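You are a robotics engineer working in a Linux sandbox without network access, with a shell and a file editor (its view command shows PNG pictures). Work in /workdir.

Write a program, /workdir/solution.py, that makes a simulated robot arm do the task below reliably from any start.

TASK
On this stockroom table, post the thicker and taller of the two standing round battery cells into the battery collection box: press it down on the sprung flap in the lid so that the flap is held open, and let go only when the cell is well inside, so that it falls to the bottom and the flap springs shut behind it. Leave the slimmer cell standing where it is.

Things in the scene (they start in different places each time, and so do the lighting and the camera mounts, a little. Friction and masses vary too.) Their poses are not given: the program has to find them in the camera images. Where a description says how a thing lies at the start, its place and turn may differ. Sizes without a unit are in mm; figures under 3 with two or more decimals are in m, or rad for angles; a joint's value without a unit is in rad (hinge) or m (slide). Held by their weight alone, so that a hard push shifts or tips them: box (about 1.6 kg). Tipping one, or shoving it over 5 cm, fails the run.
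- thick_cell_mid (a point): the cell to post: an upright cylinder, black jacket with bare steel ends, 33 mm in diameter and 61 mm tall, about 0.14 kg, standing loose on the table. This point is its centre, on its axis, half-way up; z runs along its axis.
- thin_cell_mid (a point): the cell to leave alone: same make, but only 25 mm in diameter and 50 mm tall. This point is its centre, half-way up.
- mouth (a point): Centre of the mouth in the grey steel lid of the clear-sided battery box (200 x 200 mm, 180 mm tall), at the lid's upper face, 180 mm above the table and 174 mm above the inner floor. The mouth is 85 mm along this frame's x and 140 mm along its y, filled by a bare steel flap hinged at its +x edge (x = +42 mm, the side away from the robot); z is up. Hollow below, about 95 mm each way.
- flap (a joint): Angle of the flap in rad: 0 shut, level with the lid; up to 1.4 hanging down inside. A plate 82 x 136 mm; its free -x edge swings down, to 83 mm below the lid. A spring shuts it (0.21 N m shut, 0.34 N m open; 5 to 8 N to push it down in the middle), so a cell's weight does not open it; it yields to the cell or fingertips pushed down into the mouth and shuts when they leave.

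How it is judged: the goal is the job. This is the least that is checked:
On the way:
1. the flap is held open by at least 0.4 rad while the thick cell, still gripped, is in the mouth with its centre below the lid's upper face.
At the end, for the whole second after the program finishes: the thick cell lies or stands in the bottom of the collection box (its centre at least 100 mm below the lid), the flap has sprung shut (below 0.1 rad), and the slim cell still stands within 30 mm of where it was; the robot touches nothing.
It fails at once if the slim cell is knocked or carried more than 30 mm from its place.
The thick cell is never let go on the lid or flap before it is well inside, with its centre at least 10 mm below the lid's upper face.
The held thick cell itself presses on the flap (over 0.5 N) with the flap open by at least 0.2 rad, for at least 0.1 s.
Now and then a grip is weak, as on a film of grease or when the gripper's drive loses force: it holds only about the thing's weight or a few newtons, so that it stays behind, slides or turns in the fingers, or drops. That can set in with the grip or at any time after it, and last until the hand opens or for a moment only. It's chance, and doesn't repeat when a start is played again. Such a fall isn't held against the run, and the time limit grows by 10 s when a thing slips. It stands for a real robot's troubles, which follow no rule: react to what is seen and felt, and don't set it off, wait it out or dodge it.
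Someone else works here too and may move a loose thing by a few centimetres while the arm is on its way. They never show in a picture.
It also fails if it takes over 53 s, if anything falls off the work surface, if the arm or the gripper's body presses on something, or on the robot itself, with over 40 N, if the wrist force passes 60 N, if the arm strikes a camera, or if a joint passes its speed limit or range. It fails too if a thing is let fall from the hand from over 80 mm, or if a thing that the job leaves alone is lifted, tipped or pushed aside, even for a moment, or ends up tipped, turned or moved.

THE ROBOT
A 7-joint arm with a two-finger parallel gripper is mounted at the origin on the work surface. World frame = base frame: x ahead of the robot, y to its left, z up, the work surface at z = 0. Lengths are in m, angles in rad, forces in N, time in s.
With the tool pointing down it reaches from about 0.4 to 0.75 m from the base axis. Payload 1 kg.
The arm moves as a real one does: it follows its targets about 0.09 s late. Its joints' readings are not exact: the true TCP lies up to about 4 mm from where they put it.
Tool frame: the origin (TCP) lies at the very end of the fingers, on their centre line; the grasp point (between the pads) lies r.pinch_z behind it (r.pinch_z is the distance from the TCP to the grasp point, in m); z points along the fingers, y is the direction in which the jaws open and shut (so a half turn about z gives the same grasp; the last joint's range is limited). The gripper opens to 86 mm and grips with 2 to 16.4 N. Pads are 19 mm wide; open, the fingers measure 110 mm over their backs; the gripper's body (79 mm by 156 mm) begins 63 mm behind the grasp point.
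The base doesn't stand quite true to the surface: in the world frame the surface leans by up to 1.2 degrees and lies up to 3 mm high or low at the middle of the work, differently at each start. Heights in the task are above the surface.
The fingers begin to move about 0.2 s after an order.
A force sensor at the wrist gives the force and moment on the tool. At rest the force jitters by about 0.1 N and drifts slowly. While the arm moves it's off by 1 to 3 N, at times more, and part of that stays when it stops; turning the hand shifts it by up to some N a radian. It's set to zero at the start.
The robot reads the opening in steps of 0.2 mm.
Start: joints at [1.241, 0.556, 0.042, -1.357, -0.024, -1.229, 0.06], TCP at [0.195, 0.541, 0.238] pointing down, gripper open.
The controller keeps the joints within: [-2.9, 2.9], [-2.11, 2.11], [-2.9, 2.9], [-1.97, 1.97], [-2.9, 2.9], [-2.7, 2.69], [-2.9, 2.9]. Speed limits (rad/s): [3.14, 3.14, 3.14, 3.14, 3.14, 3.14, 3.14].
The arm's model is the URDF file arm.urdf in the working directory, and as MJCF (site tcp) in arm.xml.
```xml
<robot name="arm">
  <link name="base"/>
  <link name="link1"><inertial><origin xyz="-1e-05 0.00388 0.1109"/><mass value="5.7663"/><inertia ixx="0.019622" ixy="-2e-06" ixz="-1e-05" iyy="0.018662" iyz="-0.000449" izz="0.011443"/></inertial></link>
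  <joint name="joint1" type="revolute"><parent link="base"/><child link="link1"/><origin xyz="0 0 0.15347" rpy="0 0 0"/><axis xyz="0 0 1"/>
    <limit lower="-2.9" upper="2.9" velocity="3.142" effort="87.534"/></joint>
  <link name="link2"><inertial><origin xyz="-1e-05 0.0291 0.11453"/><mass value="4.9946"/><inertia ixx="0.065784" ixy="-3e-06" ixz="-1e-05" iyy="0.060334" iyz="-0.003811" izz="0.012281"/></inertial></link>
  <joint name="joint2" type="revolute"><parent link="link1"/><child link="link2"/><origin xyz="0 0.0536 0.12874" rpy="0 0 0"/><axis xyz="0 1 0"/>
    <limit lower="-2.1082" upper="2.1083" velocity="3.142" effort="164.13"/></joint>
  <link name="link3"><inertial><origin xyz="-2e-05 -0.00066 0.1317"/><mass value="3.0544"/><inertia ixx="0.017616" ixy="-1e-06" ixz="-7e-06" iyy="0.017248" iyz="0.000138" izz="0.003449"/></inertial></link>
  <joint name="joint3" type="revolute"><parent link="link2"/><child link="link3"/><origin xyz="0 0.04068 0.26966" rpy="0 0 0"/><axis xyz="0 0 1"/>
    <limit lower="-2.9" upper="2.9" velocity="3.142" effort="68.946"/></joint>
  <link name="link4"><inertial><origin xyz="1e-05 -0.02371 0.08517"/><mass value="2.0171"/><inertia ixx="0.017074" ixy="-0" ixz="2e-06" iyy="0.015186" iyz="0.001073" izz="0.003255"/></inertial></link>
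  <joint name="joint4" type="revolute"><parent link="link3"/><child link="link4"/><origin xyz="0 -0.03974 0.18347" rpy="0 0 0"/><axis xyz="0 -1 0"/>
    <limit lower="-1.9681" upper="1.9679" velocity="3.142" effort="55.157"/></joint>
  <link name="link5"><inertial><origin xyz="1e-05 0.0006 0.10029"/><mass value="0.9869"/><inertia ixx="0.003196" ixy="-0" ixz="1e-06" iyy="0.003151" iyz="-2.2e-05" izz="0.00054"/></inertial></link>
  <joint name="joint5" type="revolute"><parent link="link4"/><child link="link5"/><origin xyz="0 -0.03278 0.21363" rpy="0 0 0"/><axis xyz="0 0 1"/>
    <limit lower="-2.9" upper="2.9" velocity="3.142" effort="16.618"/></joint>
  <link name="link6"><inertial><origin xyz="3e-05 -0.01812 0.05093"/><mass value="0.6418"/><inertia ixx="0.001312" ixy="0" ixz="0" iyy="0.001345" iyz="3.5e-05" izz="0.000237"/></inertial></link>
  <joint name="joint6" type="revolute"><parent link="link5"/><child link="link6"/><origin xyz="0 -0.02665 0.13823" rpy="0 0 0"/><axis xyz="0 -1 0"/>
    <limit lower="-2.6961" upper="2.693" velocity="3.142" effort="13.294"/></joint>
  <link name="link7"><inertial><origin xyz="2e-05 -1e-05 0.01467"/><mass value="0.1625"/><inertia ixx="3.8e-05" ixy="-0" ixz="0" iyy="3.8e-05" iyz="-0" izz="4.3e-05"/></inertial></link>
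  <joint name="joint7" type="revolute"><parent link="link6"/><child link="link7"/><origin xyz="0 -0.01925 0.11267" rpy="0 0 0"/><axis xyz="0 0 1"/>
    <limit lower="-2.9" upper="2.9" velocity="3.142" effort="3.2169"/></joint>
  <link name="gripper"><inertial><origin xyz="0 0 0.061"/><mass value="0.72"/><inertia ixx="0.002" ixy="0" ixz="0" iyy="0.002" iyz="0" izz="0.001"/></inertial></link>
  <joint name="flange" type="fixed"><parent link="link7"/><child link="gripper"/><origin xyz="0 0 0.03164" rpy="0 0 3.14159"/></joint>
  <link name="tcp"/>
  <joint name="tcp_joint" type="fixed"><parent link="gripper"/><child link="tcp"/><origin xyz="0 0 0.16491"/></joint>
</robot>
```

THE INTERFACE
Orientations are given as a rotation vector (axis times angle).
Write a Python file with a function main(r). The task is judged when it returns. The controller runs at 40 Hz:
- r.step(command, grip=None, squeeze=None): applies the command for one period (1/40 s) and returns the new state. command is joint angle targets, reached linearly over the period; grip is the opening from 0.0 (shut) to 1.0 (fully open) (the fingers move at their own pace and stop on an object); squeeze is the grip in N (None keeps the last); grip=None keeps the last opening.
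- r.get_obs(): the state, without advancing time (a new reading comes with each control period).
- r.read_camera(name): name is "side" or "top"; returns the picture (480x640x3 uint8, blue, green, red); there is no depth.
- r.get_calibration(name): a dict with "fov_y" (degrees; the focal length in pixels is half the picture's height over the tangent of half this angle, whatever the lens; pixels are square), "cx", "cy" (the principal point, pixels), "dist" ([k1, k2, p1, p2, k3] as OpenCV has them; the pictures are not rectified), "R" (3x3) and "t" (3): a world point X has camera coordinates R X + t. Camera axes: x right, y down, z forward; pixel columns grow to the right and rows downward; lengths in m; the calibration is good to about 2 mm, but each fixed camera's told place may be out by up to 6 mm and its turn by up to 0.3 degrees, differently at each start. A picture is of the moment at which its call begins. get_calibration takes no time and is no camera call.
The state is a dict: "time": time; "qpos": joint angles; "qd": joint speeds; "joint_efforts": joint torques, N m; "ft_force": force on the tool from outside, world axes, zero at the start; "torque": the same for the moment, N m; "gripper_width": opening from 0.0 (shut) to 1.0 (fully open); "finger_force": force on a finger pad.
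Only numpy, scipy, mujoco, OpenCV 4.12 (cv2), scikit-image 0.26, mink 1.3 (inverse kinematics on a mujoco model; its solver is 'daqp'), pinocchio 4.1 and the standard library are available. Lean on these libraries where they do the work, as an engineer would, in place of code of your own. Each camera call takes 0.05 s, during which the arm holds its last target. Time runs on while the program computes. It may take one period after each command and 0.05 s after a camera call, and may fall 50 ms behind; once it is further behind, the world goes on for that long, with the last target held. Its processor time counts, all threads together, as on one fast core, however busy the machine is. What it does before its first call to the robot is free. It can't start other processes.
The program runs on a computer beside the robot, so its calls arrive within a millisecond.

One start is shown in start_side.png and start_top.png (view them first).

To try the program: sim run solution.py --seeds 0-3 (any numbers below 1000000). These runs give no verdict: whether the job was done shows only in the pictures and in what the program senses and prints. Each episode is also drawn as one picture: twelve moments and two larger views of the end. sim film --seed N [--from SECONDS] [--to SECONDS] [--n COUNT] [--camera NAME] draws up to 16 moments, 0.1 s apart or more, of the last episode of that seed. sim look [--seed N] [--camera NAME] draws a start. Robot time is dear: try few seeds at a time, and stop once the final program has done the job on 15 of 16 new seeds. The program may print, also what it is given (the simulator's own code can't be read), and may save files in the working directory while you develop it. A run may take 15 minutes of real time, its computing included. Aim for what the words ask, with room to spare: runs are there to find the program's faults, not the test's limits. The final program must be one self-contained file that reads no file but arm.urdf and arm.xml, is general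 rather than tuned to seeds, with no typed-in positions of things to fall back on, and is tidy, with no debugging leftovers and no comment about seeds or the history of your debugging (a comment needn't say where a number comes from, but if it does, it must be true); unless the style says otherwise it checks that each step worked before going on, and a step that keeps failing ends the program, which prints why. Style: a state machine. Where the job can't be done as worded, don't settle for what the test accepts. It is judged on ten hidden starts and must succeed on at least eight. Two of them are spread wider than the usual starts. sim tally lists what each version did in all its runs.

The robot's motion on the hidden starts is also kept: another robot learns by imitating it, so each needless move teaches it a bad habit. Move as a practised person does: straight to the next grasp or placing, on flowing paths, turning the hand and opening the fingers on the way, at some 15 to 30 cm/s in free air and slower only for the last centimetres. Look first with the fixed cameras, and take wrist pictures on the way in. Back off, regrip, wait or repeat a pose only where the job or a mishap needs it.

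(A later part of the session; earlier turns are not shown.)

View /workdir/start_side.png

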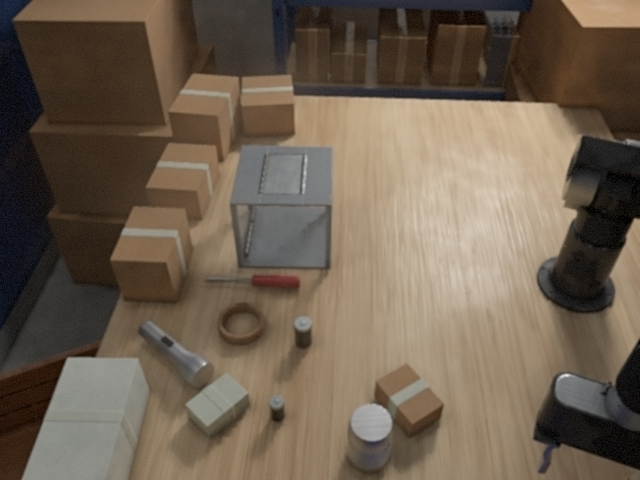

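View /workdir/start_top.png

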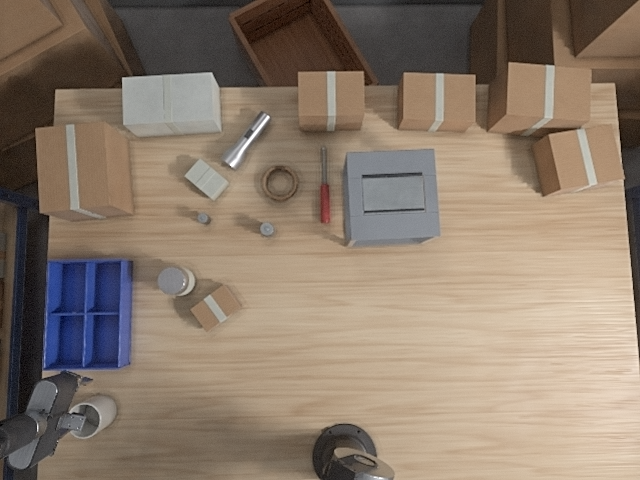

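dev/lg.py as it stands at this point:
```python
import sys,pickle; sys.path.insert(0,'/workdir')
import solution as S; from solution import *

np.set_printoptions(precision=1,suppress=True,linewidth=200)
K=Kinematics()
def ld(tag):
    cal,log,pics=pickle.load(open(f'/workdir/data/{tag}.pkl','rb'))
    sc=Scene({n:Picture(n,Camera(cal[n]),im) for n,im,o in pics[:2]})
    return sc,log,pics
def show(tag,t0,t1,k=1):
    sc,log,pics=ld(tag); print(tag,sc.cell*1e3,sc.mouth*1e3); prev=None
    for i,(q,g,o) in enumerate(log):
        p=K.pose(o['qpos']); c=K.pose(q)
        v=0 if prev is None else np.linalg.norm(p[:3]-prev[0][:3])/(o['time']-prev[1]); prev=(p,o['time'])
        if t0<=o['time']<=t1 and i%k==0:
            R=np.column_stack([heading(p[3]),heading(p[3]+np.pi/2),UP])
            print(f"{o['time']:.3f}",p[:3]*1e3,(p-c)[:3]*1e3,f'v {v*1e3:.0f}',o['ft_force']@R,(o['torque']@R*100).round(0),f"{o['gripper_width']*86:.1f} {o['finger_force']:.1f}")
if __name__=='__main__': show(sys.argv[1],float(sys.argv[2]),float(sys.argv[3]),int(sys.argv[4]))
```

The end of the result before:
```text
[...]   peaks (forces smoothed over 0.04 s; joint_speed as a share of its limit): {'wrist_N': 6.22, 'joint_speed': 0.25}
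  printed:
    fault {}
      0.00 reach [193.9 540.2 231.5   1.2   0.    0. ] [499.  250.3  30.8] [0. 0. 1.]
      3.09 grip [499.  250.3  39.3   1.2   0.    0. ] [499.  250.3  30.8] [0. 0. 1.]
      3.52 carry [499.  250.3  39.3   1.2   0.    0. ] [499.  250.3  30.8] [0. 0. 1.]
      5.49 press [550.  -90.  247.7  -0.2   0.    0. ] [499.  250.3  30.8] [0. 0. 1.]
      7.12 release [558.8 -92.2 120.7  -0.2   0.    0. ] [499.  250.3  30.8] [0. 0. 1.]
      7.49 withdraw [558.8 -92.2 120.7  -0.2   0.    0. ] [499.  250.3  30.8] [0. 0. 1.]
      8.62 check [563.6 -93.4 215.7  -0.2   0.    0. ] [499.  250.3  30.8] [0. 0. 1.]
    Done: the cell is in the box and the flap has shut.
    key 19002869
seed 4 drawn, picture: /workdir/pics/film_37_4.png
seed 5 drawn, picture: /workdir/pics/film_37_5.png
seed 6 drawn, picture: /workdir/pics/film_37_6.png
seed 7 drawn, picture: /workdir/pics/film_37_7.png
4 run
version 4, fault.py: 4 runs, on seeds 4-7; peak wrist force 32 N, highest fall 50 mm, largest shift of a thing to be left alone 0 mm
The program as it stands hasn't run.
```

```bash
cd /workdir; python3 dev/lg.py b_4 6.5 9.3 2;python3 dev/lg.py b_5 3.45 5 2; python3 dev/lg.py b_6 6.4 8.3 2;  python3 dev/lg.py b_6 10 12 3; python3 dev/lg.py b_7 7.1 8.7 3
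```

View /workdir/pics/film_37_6.png

```text
b_4 [443.6 201.5  27.5] [ 478.7 -161.5  178.8]
6.542 [439.2 202.2 112.2] [ -4.1  -1.1 -28.8] v 286 [ 1.1 -1.  -1. ] [-2. -2. -1.] 32.8 16.4
6.592 [439.3 202.4 126.3] [ -4.1   0.3 -28.7] v 282 [ 0.1  0.4 -1.2] [-2. -1.  0.] 32.8 16.4
6.642 [439.1 202.6 140.3] [ -4.5   3.3 -28.8] v 279 [ 0.4 -0.3 -0.7] [-2. -2.  0.] 32.8 16.4
6.692 [438.7 202.3 154.2] [ -5.2   8.1 -28.8] v 279 [ 0.5  0.2 -1.2] [ 2. -7.  1.] 32.8 16.4
6.742 [438.8 200.4 168.2] [ -5.7  13.7 -28.7] v 283 [ 1.3  0.9 -0.5] [ 1. -5. -0.] 33.0 9.9
6.792 [439.  196.7 181.9] [ -6.   19.2 -28.1] v 283 [ 1.9  0.9 -2.3] [  3. -15.  -1.] 32.8 16.4
6.842 [439.2 190.  195.5] [ -6.3  19.3 -24.4] v 310 [ 1.9  0.7 -1.1] [  7. -10.  -1.] 32.8 16.4
6.892 [440.8 180.5 208.3] [ -4.9  12.2 -15.1] v 317 [0.7 0.2 0.9] [1. 5. 1.] 32.8 16.4
6.942 [443.3 172.6 217.6] [-2.3  4.5 -5.9] v 217 [-0.6 -1.7  2.5] [-16.  16.  -0.] 32.8 16.4
6.992 [444.1 170.2 221.1] [-1.6  2.  -2. ] v 45 [-0.5 -1.7  1. ] [-13.   9.   0.] 32.8 16.4
7.042 [442.8 171.1 220.4] [-2.9  3.  -1. ] v 44 [ 0.8  0.4 -0.7] [ 3. -4. -0.] 32.8 16.4
7.092 [442.3 170.8 219.7] [-3.4  2.7  1.8] v 21 [ 0.6  1.1 -1.8] [ 9. -3.  0.] 32.8 16.4
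7.142 [444.6 169.2 220.5] [-1.1  1.1  8.4] v 69 [-0.4 -0.  -0.4] [ 2.  7. -0.] 32.8 16.4
7.192 [447.9 169.3 219.6] [ 2.2  1.2 15.7] v 68 [ 0.2 -1.1  1.2] [-10.  -1.  -0.] 32.8 16.4
7.242 [448.4 170.  214. ] [ 2.7  1.9 20.6] v 138 [0.7 0.1 0.8] [-1. -5.  0.] 32.8 16.4
7.292 [447.5 169.8 204.6] [ 1.9  1.7 23.5] v 202 [ 0.5 -0.1  0.3] [ 5. -0.  0.] 32.8 16.4
7.342 [447.5 169.2 193.4] [ 1.9  1.1 25.9] v 231 [ 0.5 -0.3  0.1] [ 1.  2. -0.] 32.8 16.4
7.392 [447.9 169.1 180.8] [ 2.2  0.9 27.3] v 258 [-0.1 -0.3 -0.2] [-1.  0. -0.] 32.8 16.4
7.442 [447.8 169.2 167. ] [ 2.1  1.  27.4] v 281 [ 0.4  0.7 -0.9] [ 0. -1. -0.] 32.8 16.4
7.492 [447.6 169.1 152.7] [ 1.9  1.  27.1] v 286 [ 0.1  0.5 -0.2] [ 1. -0.  1.] 32.8 16.4
7.542 [447.7 169.  138.5] [ 2.   0.8 26.9] v 283 [ 0.5 -0.1 -0.4] [0. 0. 0.] 32.8 16.4
7.592 [447.9 168.9 124.5] [ 2.2  0.8 26. ] v 280 [-0.2  0.4  0. ] [-0. -1. -1.] 32.8 16.4
7.642 [447.9 168.9 110.6] [ 2.3  0.8 23.8] v 274 [ 1.4  0.6 -0.4] [-1. -1. -0.] 32.8 16.4
7.692 [447.7 168.9  97.6] [ 2.   0.8 20.4] v 255 [ 1.  -0.1 -0.6] [-1. -1. -0.] 32.8 16.4
7.742 [447.3 168.7  86.1] [ 1.6  0.6 16.1] v 219 [ 0.2 -0.3 -1.4] [1. 0. 0.] 32.8 16.4
7.792 [447.  168.6  76.9] [ 1.3  0.5 11.7] v 173 [ 0.4 -0.7 -1.6] [ 1. -1. -0.] 32.8 16.4
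7.842 [446.8 168.6  70. ] [1.2 0.5 7.6] v 123 [ 0.3  0.  -1.7] [ 0. -1. -1.] 32.8 16.4
7.892 [446.8 168.7  65.6] [1.1 0.6 4.2] v 77 [ 0.8 -0.3 -1.7] [-0. -1.  0.] 32.8 16.4
7.942 [446.7 168.8  63.3] [1.  0.7 2. ] v 38 [ 0.8  0.3 -1.4] [ 0. -0. -0.] 32.8 16.4
7.992 [446.7 168.9  62.5] [1.  0.8 1.3] v 10 [ 0.6  0.3 -1.1] [ 1. -1. -0.] 32.8 16.4
8.042 [446.8 169.   62.5] [1.2 0.9 1.7] v 5 [ 0.5  0.2 -0.8] [ 0. -0. -1.] 32.8 16.4
8.092 [447.  169.1  62.4] [1.3 1.  2.7] v 5 [ 0.4  0.  -0.8] [-0. -1.  1.] 32.8 16.4
8.142 [447.  169.2  61.9] [1.3 1.1 3.9] v 13 [ 0.3  0.  -0.3] [ 1. -2.  0.] 32.8 16.4
8.192 [446.9 169.   60.6] [1.2 0.9 5. ] v 31 [ 0.1 -0.1 -0.4] [-0. -0.  0.] 32.8 16.4
8.242 [446.8 168.9  58.4] [1.1 0.8 5.7] v 49 [ 0.5 -0.1 -0.4] [-0. -1.  1.] 32.8 16.4
8.292 [446.5 168.7  55.5] [0.9 0.6 5.9] v 60 [ 0.5  0.1 -0.4] [ 0. -1. -0.] 32.8 16.4
8.342 [446.1 168.5  52.2] [0.5 0.4 5.6] v 68 [ 0.5  0.4 -0.8] [-0. -0. -0.] 32.8 16.4
8.392 [445.9 168.3  48.9] [0.2 0.2 5.2] v 67 [ 0.4  0.7 -1. ] [ 1. -1.  0.] 32.8 16.4
8.442 [445.7 168.3  45.7] [0.1 0.1 5. ] v 63 [ 0.4  0.6 -0.8] [ 1. -1. -0.] 32.8 16.4
8.492 [445.8 168.2  42.6] [0.1 0.1 4.9] v 62 [0.5 0.8 1.1] [ 1. -6.  0.] 32.8 16.4
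8.542 [446.9 168.8  42.1] [1.2 0.6 7.1] v 13 [-0.3  4.2 23.4] [97. 13.  2.] 32.8 16.5
8.592 [447.1 168.9  41.8] [1.4 0.8 5.6] v 10 [-2.3  6.2 32.7] [137.  45.   0.] 32.8 16.4
8.642 [447.1 169.   40.8] [1.5 0.9 1.5] v 18 [-1.   5.9 32.8] [138.  19.   1.] 32.8 16.4
8.692 [447.1 169.1  40.8] [ 1.4  0.9 -1. ] v 1 [-0.8  5.2 26.1] [118.  18.   1.] 32.8 16.4
8.742 [447.8 169.3  40.2] [ 2.1  1.1 -2.1] v 41 [ 2.5 -1.5  0.6] [-15. -19.  -1.] 34.1 0.0
8.792 [445.4 168.   38.1] [-0.3 -0.1 -4.2] v 60 [ 1.1 -0.3 -1.2] [-3. -6. -0.] 40.2 0.0
8.842 [444.6 167.2  39. ] [-1.  -0.9 -3.2] v 33 [-0.3  0.5  0.4] [2. 5. 0.] 48.4 0.0
8.892 [446.3 168.3  39.8] [ 0.6  0.2 -2.5] v 41 [ 1.6 -0.6  1.4] [-7. -9. -0.] 57.0 0.0
8.942 [444.8 168.   39. ] [-0.9 -0.1 -3.3] v 52 [ 1.1 -0.1 -0.3] [ 0. -3. -0.] 61.6 0.0
8.992 [443.8 167.4  39.1] [-1.9 -0.8 -3.1] v 13 [-0.4  0.6  0.1] [4. 5. 0.] 63.2 0.0
9.042 [445.5 168.   40. ] [-0.2 -0.1 -0.7] v 39 [ 0.8 -0.2  1.1] [-4. -5. -0.] 63.8 0.0
9.092 [445.1 167.9  40.3] [-0.6 -0.2  2.5] v 20 [0.2 0.  1.4] [-1. -1.  0.] 64.0 0.0
9.142 [445.1 167.9  39.6] [-0.5 -0.2  3.3] v 23 [0.1 0.1 0.6] [ 2. -1. -0.] 64.0 0.0
9.192 [446.5 168.2  39.5] [0.9 0.1 3.2] v 28 [0.3 0.2 0.7] [-1. -2. -0.] 64.0 0.0
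9.292 [446.8 168.7  38.7] [1.1 0.6 2.5] v 16 [0.4 0.1 0.5] [ 0. -1.  0.] 64.0 0.0
b_5 [421.3 198.6  30. ] [ 534.5 -117.6  175.1]
3.475 [421.9 198.8  39. ] [0.6 0.2 0.5] v 1 [-0.2  0.4 -0. ] [ 1.  1. -1.] 32.8 16.4
3.525 [421.9 198.8  38.9] [0.3 0.1 0.3] v 1 [ 0.1 -0.2  0.9] [-2. -2.  1.] 32.8 16.4
3.575 [422.  198.8  39. ] [-1.1 -0.6 -0.6] v 1 [-0.1 -0.1  1.5] [3. 3. 0.] 32.8 16.4
3.625 [421.9 198.8  39. ] [-2.6 -1.4 -3.1] v 3 [ 0.  -0.1  1.1] [-3. -5.  1.] 32.8 16.4
3.675 [420.9 198.3  39. ] [-4.  -2.  -7.7] v 34 [ 0.5  0.1 -1.1] [-1. -1. -0.] 33.0 7.3
3.725 [419.7 197.7  39.6] [ -5.2  -2.6 -11.9] v 27 [ 0.1 -0.3 -1.5] [-2.  0.  0.] 33.0 6.3
3.775 [419.8 197.7  42.7] [ -5.2  -2.7 -11.4] v 79 [ 0.  -0.3 -2.5] [0. 1. 1.] 32.8 16.4
3.825 [421.2 198.2  47.8] [-3.9 -2.2 -6.7] v 112 [-0.7  0.1 -1.2] [2. 4. 0.] 32.8 16.4
3.875 [423.7 199.5  51.6] [-1.4 -0.8 -2.9] v 84 [ 0.6 -0.5 -0.6] [-3. -4.  0.] 32.8 16.4
3.925 [424.5 200.   52.9] [-0.5 -0.3 -1.1] v 17 [ 0.3 -0.4 -0.8] [-5. -4.  1.] 32.8 16.4
3.975 [423.8 199.7  52.8] [-1.2 -0.7  0. ] v 19 [-0.2 -0.1 -1.1] [ 2.  3. -0.] 32.8 16.4
4.025 [423.7 199.7  52.5] [-1.3 -0.6  1.7] v 6 [-0.2 -0.  -1.4] [2. 2. 0.] 32.8 16.4
4.075 [424.5 200.2  52.7] [-0.6 -0.1  4.5] v 24 [ 0.1 -0.1 -0.8] [ 2.  2. -0.] 32.8 16.4
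4.125 [426.2 201.   52.6] [1.1 0.6 7.4] v 42 [-0.2  0.4 -0.6] [ 2.  3. -0.] 32.8 16.4
4.175 [427.9 201.9  51. ] [2.9 1.6 8.8] v 55 [ 0.1 -0.4 -0.2] [-3. -2.  0.] 32.8 16.4
4.225 [428.2 202.1  47.8] [3.1 1.8 8.6] v 69 [ 0.1 -0.3 -0.8] [ 1. -0.  1.] 32.8 16.4
4.275 [428.  202.1  44.2] [3.  1.7 7.9] v 72 [ 0.3  0.3 -1.1] [ 2.  0. -0.] 32.8 16.4
4.325 [428.5 202.2  41.2] [3.5 1.9 8. ] v 54 [ 2.1  0.7 15.5] [ 57. -22.   4.] 32.8 16.4
4.375 [428.8 202.3  41.1] [3.8 1.9 8.9] v 3 [-0.9  5.1 30. ] [116.  15.  -1.] 32.8 16.5
4.425 [428.9 202.5  40.2] [3.9 2.2 5.6] v 24 [-2.1  5.4 33.6] [130.  38.   2.] 32.8 16.4
4.475 [429.  202.6  39.6] [3.9 2.2 1.3] v 3 [-0.4  6.  27.3] [130.  10.   2.] 32.8 16.4
4.525 [428.9 202.6  39.6] [ 3.9  2.2 -1.1] v 1 [-0.9  3.1 21.3] [66. 13. -1.] 32.8 16.4
4.575 [427.5 201.8  38.1] [ 2.5  1.4 -3.1] v 85 [ 0.  -0.1 -0.1] [3. 4. 0.] 36.9 0.0
4.625 [425.  200.   37.9] [ 0.  -0.3 -3.3] v 49 [-0.9  0.6 -0.6] [7. 9. 0.] 44.1 0.0
4.675 [426.1 200.7  39.1] [ 1.1  0.3 -2.1] v 44 [ 0.2 -0.5  0.2] [-2. -1.  0.] 52.7 0.0
4.725 [426.3 201.2  39.3] [ 1.3  0.8 -1.9] v 13 [ 0.6 -0.4  0. ] [-4. -5.  1.] 59.9 0.0
4.775 [425.  200.4  39.3] [-0.   0.  -1.9] v 25 [-0.6  0.8 -0.1] [4. 3. 1.] 62.6 0.0
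4.825 [425.3 200.4  39.6] [ 0.2  0.  -1.4] v 14 [ 0.1  0.  -0.4] [-1. -0. -0.] 63.6 0.0
4.875 [425.4 200.7  40. ] [0.4 0.3 0.2] v 9 [-0.1  0.1 -0. ] [-1. -0. -0.] 63.8 0.0
4.925 [425.2 200.6  40. ] [0.2 0.2 1.2] v 9 [ 0.2  0.  -0.1] [-0. -0.  1.] 64.0 0.0
4.975 [424.8 200.3  39.5] [-0.2 -0.1  1. ] v 13 [ 0.   0.4 -0.5] [2. 0. 0.] 64.0 0.0
b_6 [605.5 110.   29.1] [ 635.  -156.7  179.3]
6.433 [ 621.2 -155.4  245.8] [-2.9 -0.   3.6] v 26 [ 1.6 -3.7 -1.1] [-20.  -5.  11.] 33.2 2.0
6.483 [ 622.2 -154.8  244.9] [-1.9  0.6  5.6] v 43 [ 0.9 -2.9 -1.5] [-12.   5.  12.] 33.2 2.0
6.533 [ 625.5 -153.9  243.6] [1.4 1.5 8. ] v 74 [ 2.8 -2.9 -0.9] [ -9. -17.  11.] 33.2 2.0
6.583 [ 626.2 -153.1  240.9] [2.1 2.3 9.8] v 64 [ 2.2 -2.7 -0.6] [-7. -8. 12.] 33.2 2.0
6.633 [ 625.7 -153.1  236.7] [ 1.6  2.3 10.4] v 91 [ 1.7 -3.1 -1.3] [-7. -5. 11.] 33.2 2.0
6.683 [ 625.2 -153.9  231.6] [ 1.1  1.5 10.3] v 107 [ 2.4 -2.8 -1.1] [-11.  -7.  12.] 33.2 2.0
6.733 [ 624.7 -154.5  226. ] [0.6 0.9 9.7] v 114 [ 2.2 -2.6 -1.1] [-12.  -6.  12.] 33.2 2.0
6.783 [ 624.3 -154.8  220.4] [0.2 0.6 9.1] v 112 [ 2.  -2.7 -0.8] [-11.  -6.  12.] 33.2 2.0
6.833 [ 624.2 -154.8  215.3] [0.1 0.6 9. ] v 93 [ 1.5 -2.3  3.2] [-5. 11. 12.] 33.2 2.0
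6.883 [ 624.3 -155.3  211.7] [ 0.2  0.1 10.4] v 70 [ 0.6 -2.8  3.9] [-4. 20. 13.] 33.2 2.0
6.933 [ 624.9 -155.8  207.5] [ 0.8 -0.4 11.2] v 92 [ 1.1 -2.6  5. ] [-3. 15. 12.] 33.2 2.0
6.983 [ 624.7 -155.8  202. ] [ 0.6 -0.4 10.7] v 116 [ 1.1 -2.6  4.1] [-3. 18. 12.] 33.2 2.0
7.033 [ 624.1 -155.7  196. ] [ 0.  -0.3  9.7] v 121 [ 0.2 -2.5  3.5] [-8. 23. 12.] 33.2 2.0
7.083 [ 623.7 -155.7  190.3] [-0.4 -0.3  9. ] v 112 [ 0.1 -2.7  3.6] [-7. 25. 13.] 33.2 2.0
7.133 [ 623.6 -155.7  184.9] [-0.5 -0.3  8.6] v 106 [ 0.4 -2.5  3.7] [-6. 27. 12.] 33.0 2.0
7.183 [ 623.7 -155.7  179.8] [-0.7 -0.2  8.5] v 103 [ 0.9 -2.8  3.1] [-8. 25. 12.] 33.0 2.0
7.233 [ 624.  -155.7  174.7] [-1.3 -0.1  8.5] v 100 [ 0.5 -2.8  3. ] [-8. 22. 12.] 33.0 2.0
7.283 [ 624.3 -155.8  169.8] [-2.  -0.1  8.5] v 99 [ 0.3 -3.1  3.5] [-10.  30.  13.] 33.0 2.0
7.333 [ 625.5 -155.9  164.7] [-1.6 -0.2  7.1] v 108 [ 0.8 -2.7  4. ] [-7. 17. 11.] 33.0 2.0
7.383 [ 627.1 -156.1  160.2] [-0.2 -0.3  3.8] v 92 [ 1.8 -3.   3.7] [-14.   8.  12.] 33.0 2.0
7.433 [ 627.2 -155.9  156.6] [-0.2 -0.1  0.3] v 64 [ 1.6 -2.7  3.4] [-13.  10.  12.] 33.2 2.0
7.483 [ 627.3 -155.9  155.5] [-1.1  0.1 -1.3] v 8 [ 1.2 -3.1  4. ] [-12.  13.  12.] 33.2 3.2
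7.533 [ 627.1 -155.9  156.1] [-3.2  0.6 -2.6] v 12 [-0.2 -2.8  3.8] [-8. 36. 12.] 33.2 3.1
7.583 [ 627.  -155.9  156.1] [-4.1  0.8 -6.4] v 1 [ 0.2 -3.4  3.3] [-16.  25.  11.] 33.2 3.2
7.633 [ 626.8 -155.9  156.8] [ -4.5   0.9 -11.8] v 21 [-0.1 -3.   1.4] [-15.  40.  12.] 33.2 2.8
7.683 [ 626.2 -155.8  159.3] [ -5.    0.9 -17.7] v 61 [-1.  -2.4  1.1] [-5. 56. 10.] 33.2 2.2
7.733 [ 626.7 -155.9  163.4] [ -4.6   0.8 -23.7] v 95 [-0.1 -3.4  0.9] [-13.  40.  12.] 33.2 2.0
7.783 [ 627.3 -155.8  170.8] [ -3.9   0.9 -27.7] v 167 [-0.1 -2.9  0.4] [-14.  27.  12.] 33.2 2.0
7.833 [ 628.7 -156.   181.7] [ -2.5   0.7 -28.2] v 238 [ 1.5 -3.   0.9] [-9.  2. 11.] 33.2 2.0
7.883 [ 631.2 -156.1  194.2] [ -0.1   0.6 -26.7] v 247 [ 3.6 -3.3 -0. ] [-11. -25.  12.] 33.2 2.0
7.933 [ 630.6 -155.6  205.4] [ -0.6   1.1 -24.8] v 218 [ 1.8 -2.9 -0.9] [-9. -5. 13.] 33.2 2.0
7.983 [ 630.8 -155.7  215.6] [ -0.4   1.1 -21.8] v 202 [ 1.8 -3.2 -1.3] [-9. -8. 12.] 33.2 2.0
8.033 [ 631.3 -156.   224.8] [  0.7   0.6 -17.5] v 177 [ 2.1 -3.3 -1. ] [-10.  -9.  12.] 33.2 2.0
8.083 [ 631.4 -156.3  231.9] [  2.7  -0.2 -13.2] v 128 [ 2.5 -3.6 -0.7] [-11. -11.  12.] 33.2 2.0
8.133 [ 630.5 -156.2  236.3] [ 5.4 -1.1 -9.9] v 81 [ 2.5 -3.2 -0.5] [-12. -13.  12.] 33.2 2.0
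8.183 [ 628.6 -155.6  239.4] [ 9.6 -2.  -6.9] v 72 [ 1.9 -2.8 -1.1] [-9. -4. 12.] 33.2 2.0
8.233 [ 625.7 -154.9  242.1] [15.  -3.4 -4.1] v 101 [ 4.  -2.6 -0.8] [ -7. -21.  11.] 33.2 2.0
8.283 [ 618.9 -153.8  243.2] [18.6 -5.1 -3.1] v 151 [ 2.4 -3.2 -1. ] [-12. -13.  13.] 33.2 2.0
b_6 [605.5 110.   29.1] [ 635.  -156.7  179.3]
10.033 [ 458.9 -112.2   64.8] [ 2.4 -0.5  4.1] v 14 [ 2.3 -2.8 -1. ] [-10.  -7.  12.] 33.2 2.0
10.108 [ 458.5 -112.    62.7] [ 2.  -0.3  5.4] v 36 [ 2.  -2.7 -0.7] [-10.  -6.  11.] 33.2 2.0
10.183 [ 458. -112.   59.] [ 1.4 -0.2  6.1] v 57 [ 2.1 -3.  -0.9] [-11.  -7.  12.] 33.2 2.0
10.258 [ 457.3 -111.8   54.1] [ 0.8 -0.1  5.7] v 67 [ 2.3 -2.9 -1.1] [-9. -7. 12.] 33.2 2.0
10.333 [ 456.8 -111.8   49.1] [ 0.3 -0.   5.2] v 66 [ 1.9 -3.  -1.5] [-10.  -6.  12.] 33.2 2.0
10.408 [ 456.7 -111.7   44.4] [ 0.2 -0.   5. ] v 61 [ 1.5 -3.  -1.5] [-11.  -6.  12.] 33.2 2.0
10.483 [ 456.7 -111.8   39.8] [ 0.2 -0.   4.9] v 61 [ 2.  -2.4 -1.2] [-10.  -7.  12.] 33.2 2.0
10.558 [ 456.7 -111.8   35.3] [ 0.2 -0.   4.9] v 60 [ 2.1 -2.9 -1.1] [-10.  -6.  12.] 33.2 2.0
10.633 [ 456.7 -111.8   30.8] [ 0.2 -0.   4.9] v 60 [ 2.  -3.3 -1.2] [-10.  -6.  12.] 33.2 2.0
10.708 [ 456.7 -111.7   26.3] [ 0.2 -0.   4.9] v 60 [ 2.5 -3.6 -1.4] [-10.  -8.  12.] 33.2 2.0
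10.783 [ 456.7 -111.7   21.8] [0.2 0.  4.9] v 60 [ 2.2 -3.2 -1.4] [-10.  -7.  11.] 33.2 2.0
10.858 [ 456.7 -111.7   17.3] [ 0.1 -0.   4.9] v 60 [ 2.1 -3.1 -1. ] [-11.  -6.  11.] 33.2 2.0
10.933 [ 456.7 -111.7   12.8] [ 0.1 -0.   4.7] v 60 [ 1.6 -3.1 -1.1] [-10.  -7.  11.] 33.2 2.0
11.008 [ 456.5 -111.7    8.5] [ 0.  -0.   3.6] v 55 [ 1.8 -2.5  1.3] [-9. -2. 12.] 33.2 2.0
11.083 [ 456.8 -112.     7.3] [ 0.3 -0.3  3.4] v 10 [-0.2 -0.6 17.6] [39. 47. 11.] 32.8 16.4
11.158 [ 456.8 -112.     7.2] [ 0.3 -0.3  0.8] v 2 [-1.3 -0.1 22.6] [47. 73. 11.] 32.8 16.4
11.233 [ 456.9 -112.     7.2] [ 0.3 -0.3 -0.2] v 1 [-1.3 -0.4 22.5] [40. 73. 11.] 32.8 16.4
11.308 [ 456.4 -111.6    4.1] [-0.1  0.1 -3.3] v 50 [ 4.2 -2.9 -2.5] [ -9. -23.  13.] 40.2 0.0
11.383 [ 456.2 -111.9    5.9] [-0.3 -0.2 -1.5] v 54 [ 1.2 -3.   1.1] [-12.  -2.  12.] 52.7 0.0
11.458 [ 456.  -111.3    4.6] [-0.6  0.4 -2.8] v 69 [ 2.1 -2.5 -0. ] [-8. -9. 12.] 61.4 0.0
11.533 [ 455.  -111.7    5.2] [-1.5  0.1 -2.5] v 47 [ 2.  -3.1  0.7] [-12.  -6.  12.] 63.6 0.0
11.608 [ 455.3 -111.6    5.4] [-1.3  0.2 -5.6] v 40 [ 2.4 -2.7 -0.1] [ -9. -10.  12.] 64.0 0.0
11.683 [ 453.9 -111.4    8.2] [ -2.6   0.3 -11. ] v 62 [ 2.5 -2.8 -1. ] [-10.  -6.  12.] 64.0 0.0
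11.758 [ 453.3 -111.4   16.1] [ -3.2   0.3 -13. ] v 125 [ 2.7 -2.6 -0.1] [-10.  -8.  12.] 64.0 0.0
11.833 [ 452.6 -111.1   26.3] [-4.   0.6 -9.6] v 141 [ 2.1 -3.2  0.2] [-8. -3. 12.] 64.0 0.0
11.908 [ 455.5 -112.    35.4] [-1.  -0.3 -2.5] v 110 [ 2.6 -3.3  1.1] [-12.  -8.  12.] 64.0 0.0
b_7 [499.  250.3  30.8] [560.7 -92.7 180.7]
7.142 [557.7 -91.9 121.1] [-1.   0.3  0.3] v 23 [-3.8 -2.2  0.1] [-6. 79. -2.] 32.8 16.4
7.217 [558.1 -92.  120.4] [-0.6  0.2 -0.3] v 6 [-3.8 -2.   0.1] [-5. 79. -2.] 32.8 16.4
7.292 [558.5 -92.1 120.4] [-0.3  0.1 -0.3] v 6 [-3.7 -2.   0.4] [-6. 80. -3.] 32.8 16.4
7.367 [561.1 -92.7 120.9] [ 2.3 -0.5  0.3] v 47 [-2.8 -1.8  3.8] [-10.  66.  -1.] 36.7 2.1
7.442 [559.8 -93.6 121.3] [ 1.  -1.4  0.6] v 16 [-4.4 -3.3  3. ] [-27.  79.   1.] 43.9 2.2
7.517 [560.3 -94.3 120.7] [ 1.5 -2.2  0. ] v 7 [-2.8 -3.5  3.5] [-27.  54.  -0.] 45.4 2.1
7.592 [559.8 -94.2 121. ] [-1.4 -1.5 -0.4] v 3 [-3.3 -4.2  4.1] [-40.  59.  -1.] 45.8 2.2
7.667 [559.4 -94.1 121.1] [-4.1 -0.7 -3.3] v 20 [-2.6 -3.6  3.8] [-37.  48.  -0.] 46.0 2.1
7.742 [558.3 -93.7 122.4] [-5.3 -0.3 -8.3] v 16 [-4.5 -4.2  1.1] [-44.  87.   1.] 46.0 2.1
7.817 [558.1 -92.9 124.4] [ -5.5   0.5 -15.4] v 42 [-4.2 -3.4 -0.2] [-34.  90.   0.] 46.0 2.0
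7.892 [557.8 -91.3 131.6] [ -5.8   2.  -19.2] v 132 [-5.6 -2.3 -0.2] [-16. 102.  -1.] 46.0 1.9
7.967 [560.7 -90.9 144.5] [ -2.9   2.5 -17.6] v 183 [-4.4 -2.3  2.8] [-7. 89. -1.] 46.0 1.9
8.042 [563.6 -91.4 157.4] [  0.    2.  -15.9] v 177 [-2.5 -2.   3.4] [-1. 51.  0.] 46.0 1.7
8.117 [564.8 -91.7 169.7] [  1.2   1.6 -14.9] v 158 [-2.6 -2.   3.4] [ 1. 49.  6.] 46.0 1.6
8.192 [564.1 -91.7 180.8] [  0.5   1.7 -14.8] v 146 [-3.4 -2.3  3.1] [-4. 54.  6.] 46.0 1.5
8.267 [567.1 -92.1 191.8] [  3.5   1.3 -13.2] v 147 [ 1.5 -2.2  0.9] [-6. -9. -2.] 46.0 0.0
8.342 [566.6 -91.9 201.7] [ 3.   1.5 -9.8] v 124 [ 0.4 -2.1  0.3] [-6. -0. -2.] 46.0 0.0
8.417 [566.1 -92.2 209.2] [ 2.5  1.2 -5.6] v 87 [-0.2 -1.6  0.9] [-6. -1. -2.] 46.0 0.0
8.492 [565.5 -92.7 213.5] [ 1.9  0.7 -2.2] v 43 [ 0.1 -2.1  1. ] [-7. -1. -3.] 46.0 0.0
8.567 [564.8 -92.6 214.7] [ 1.2  0.8 -1. ] v 12 [ 0.  -2.2  1. ] [-6. -1. -3.] 46.0 0.0
```

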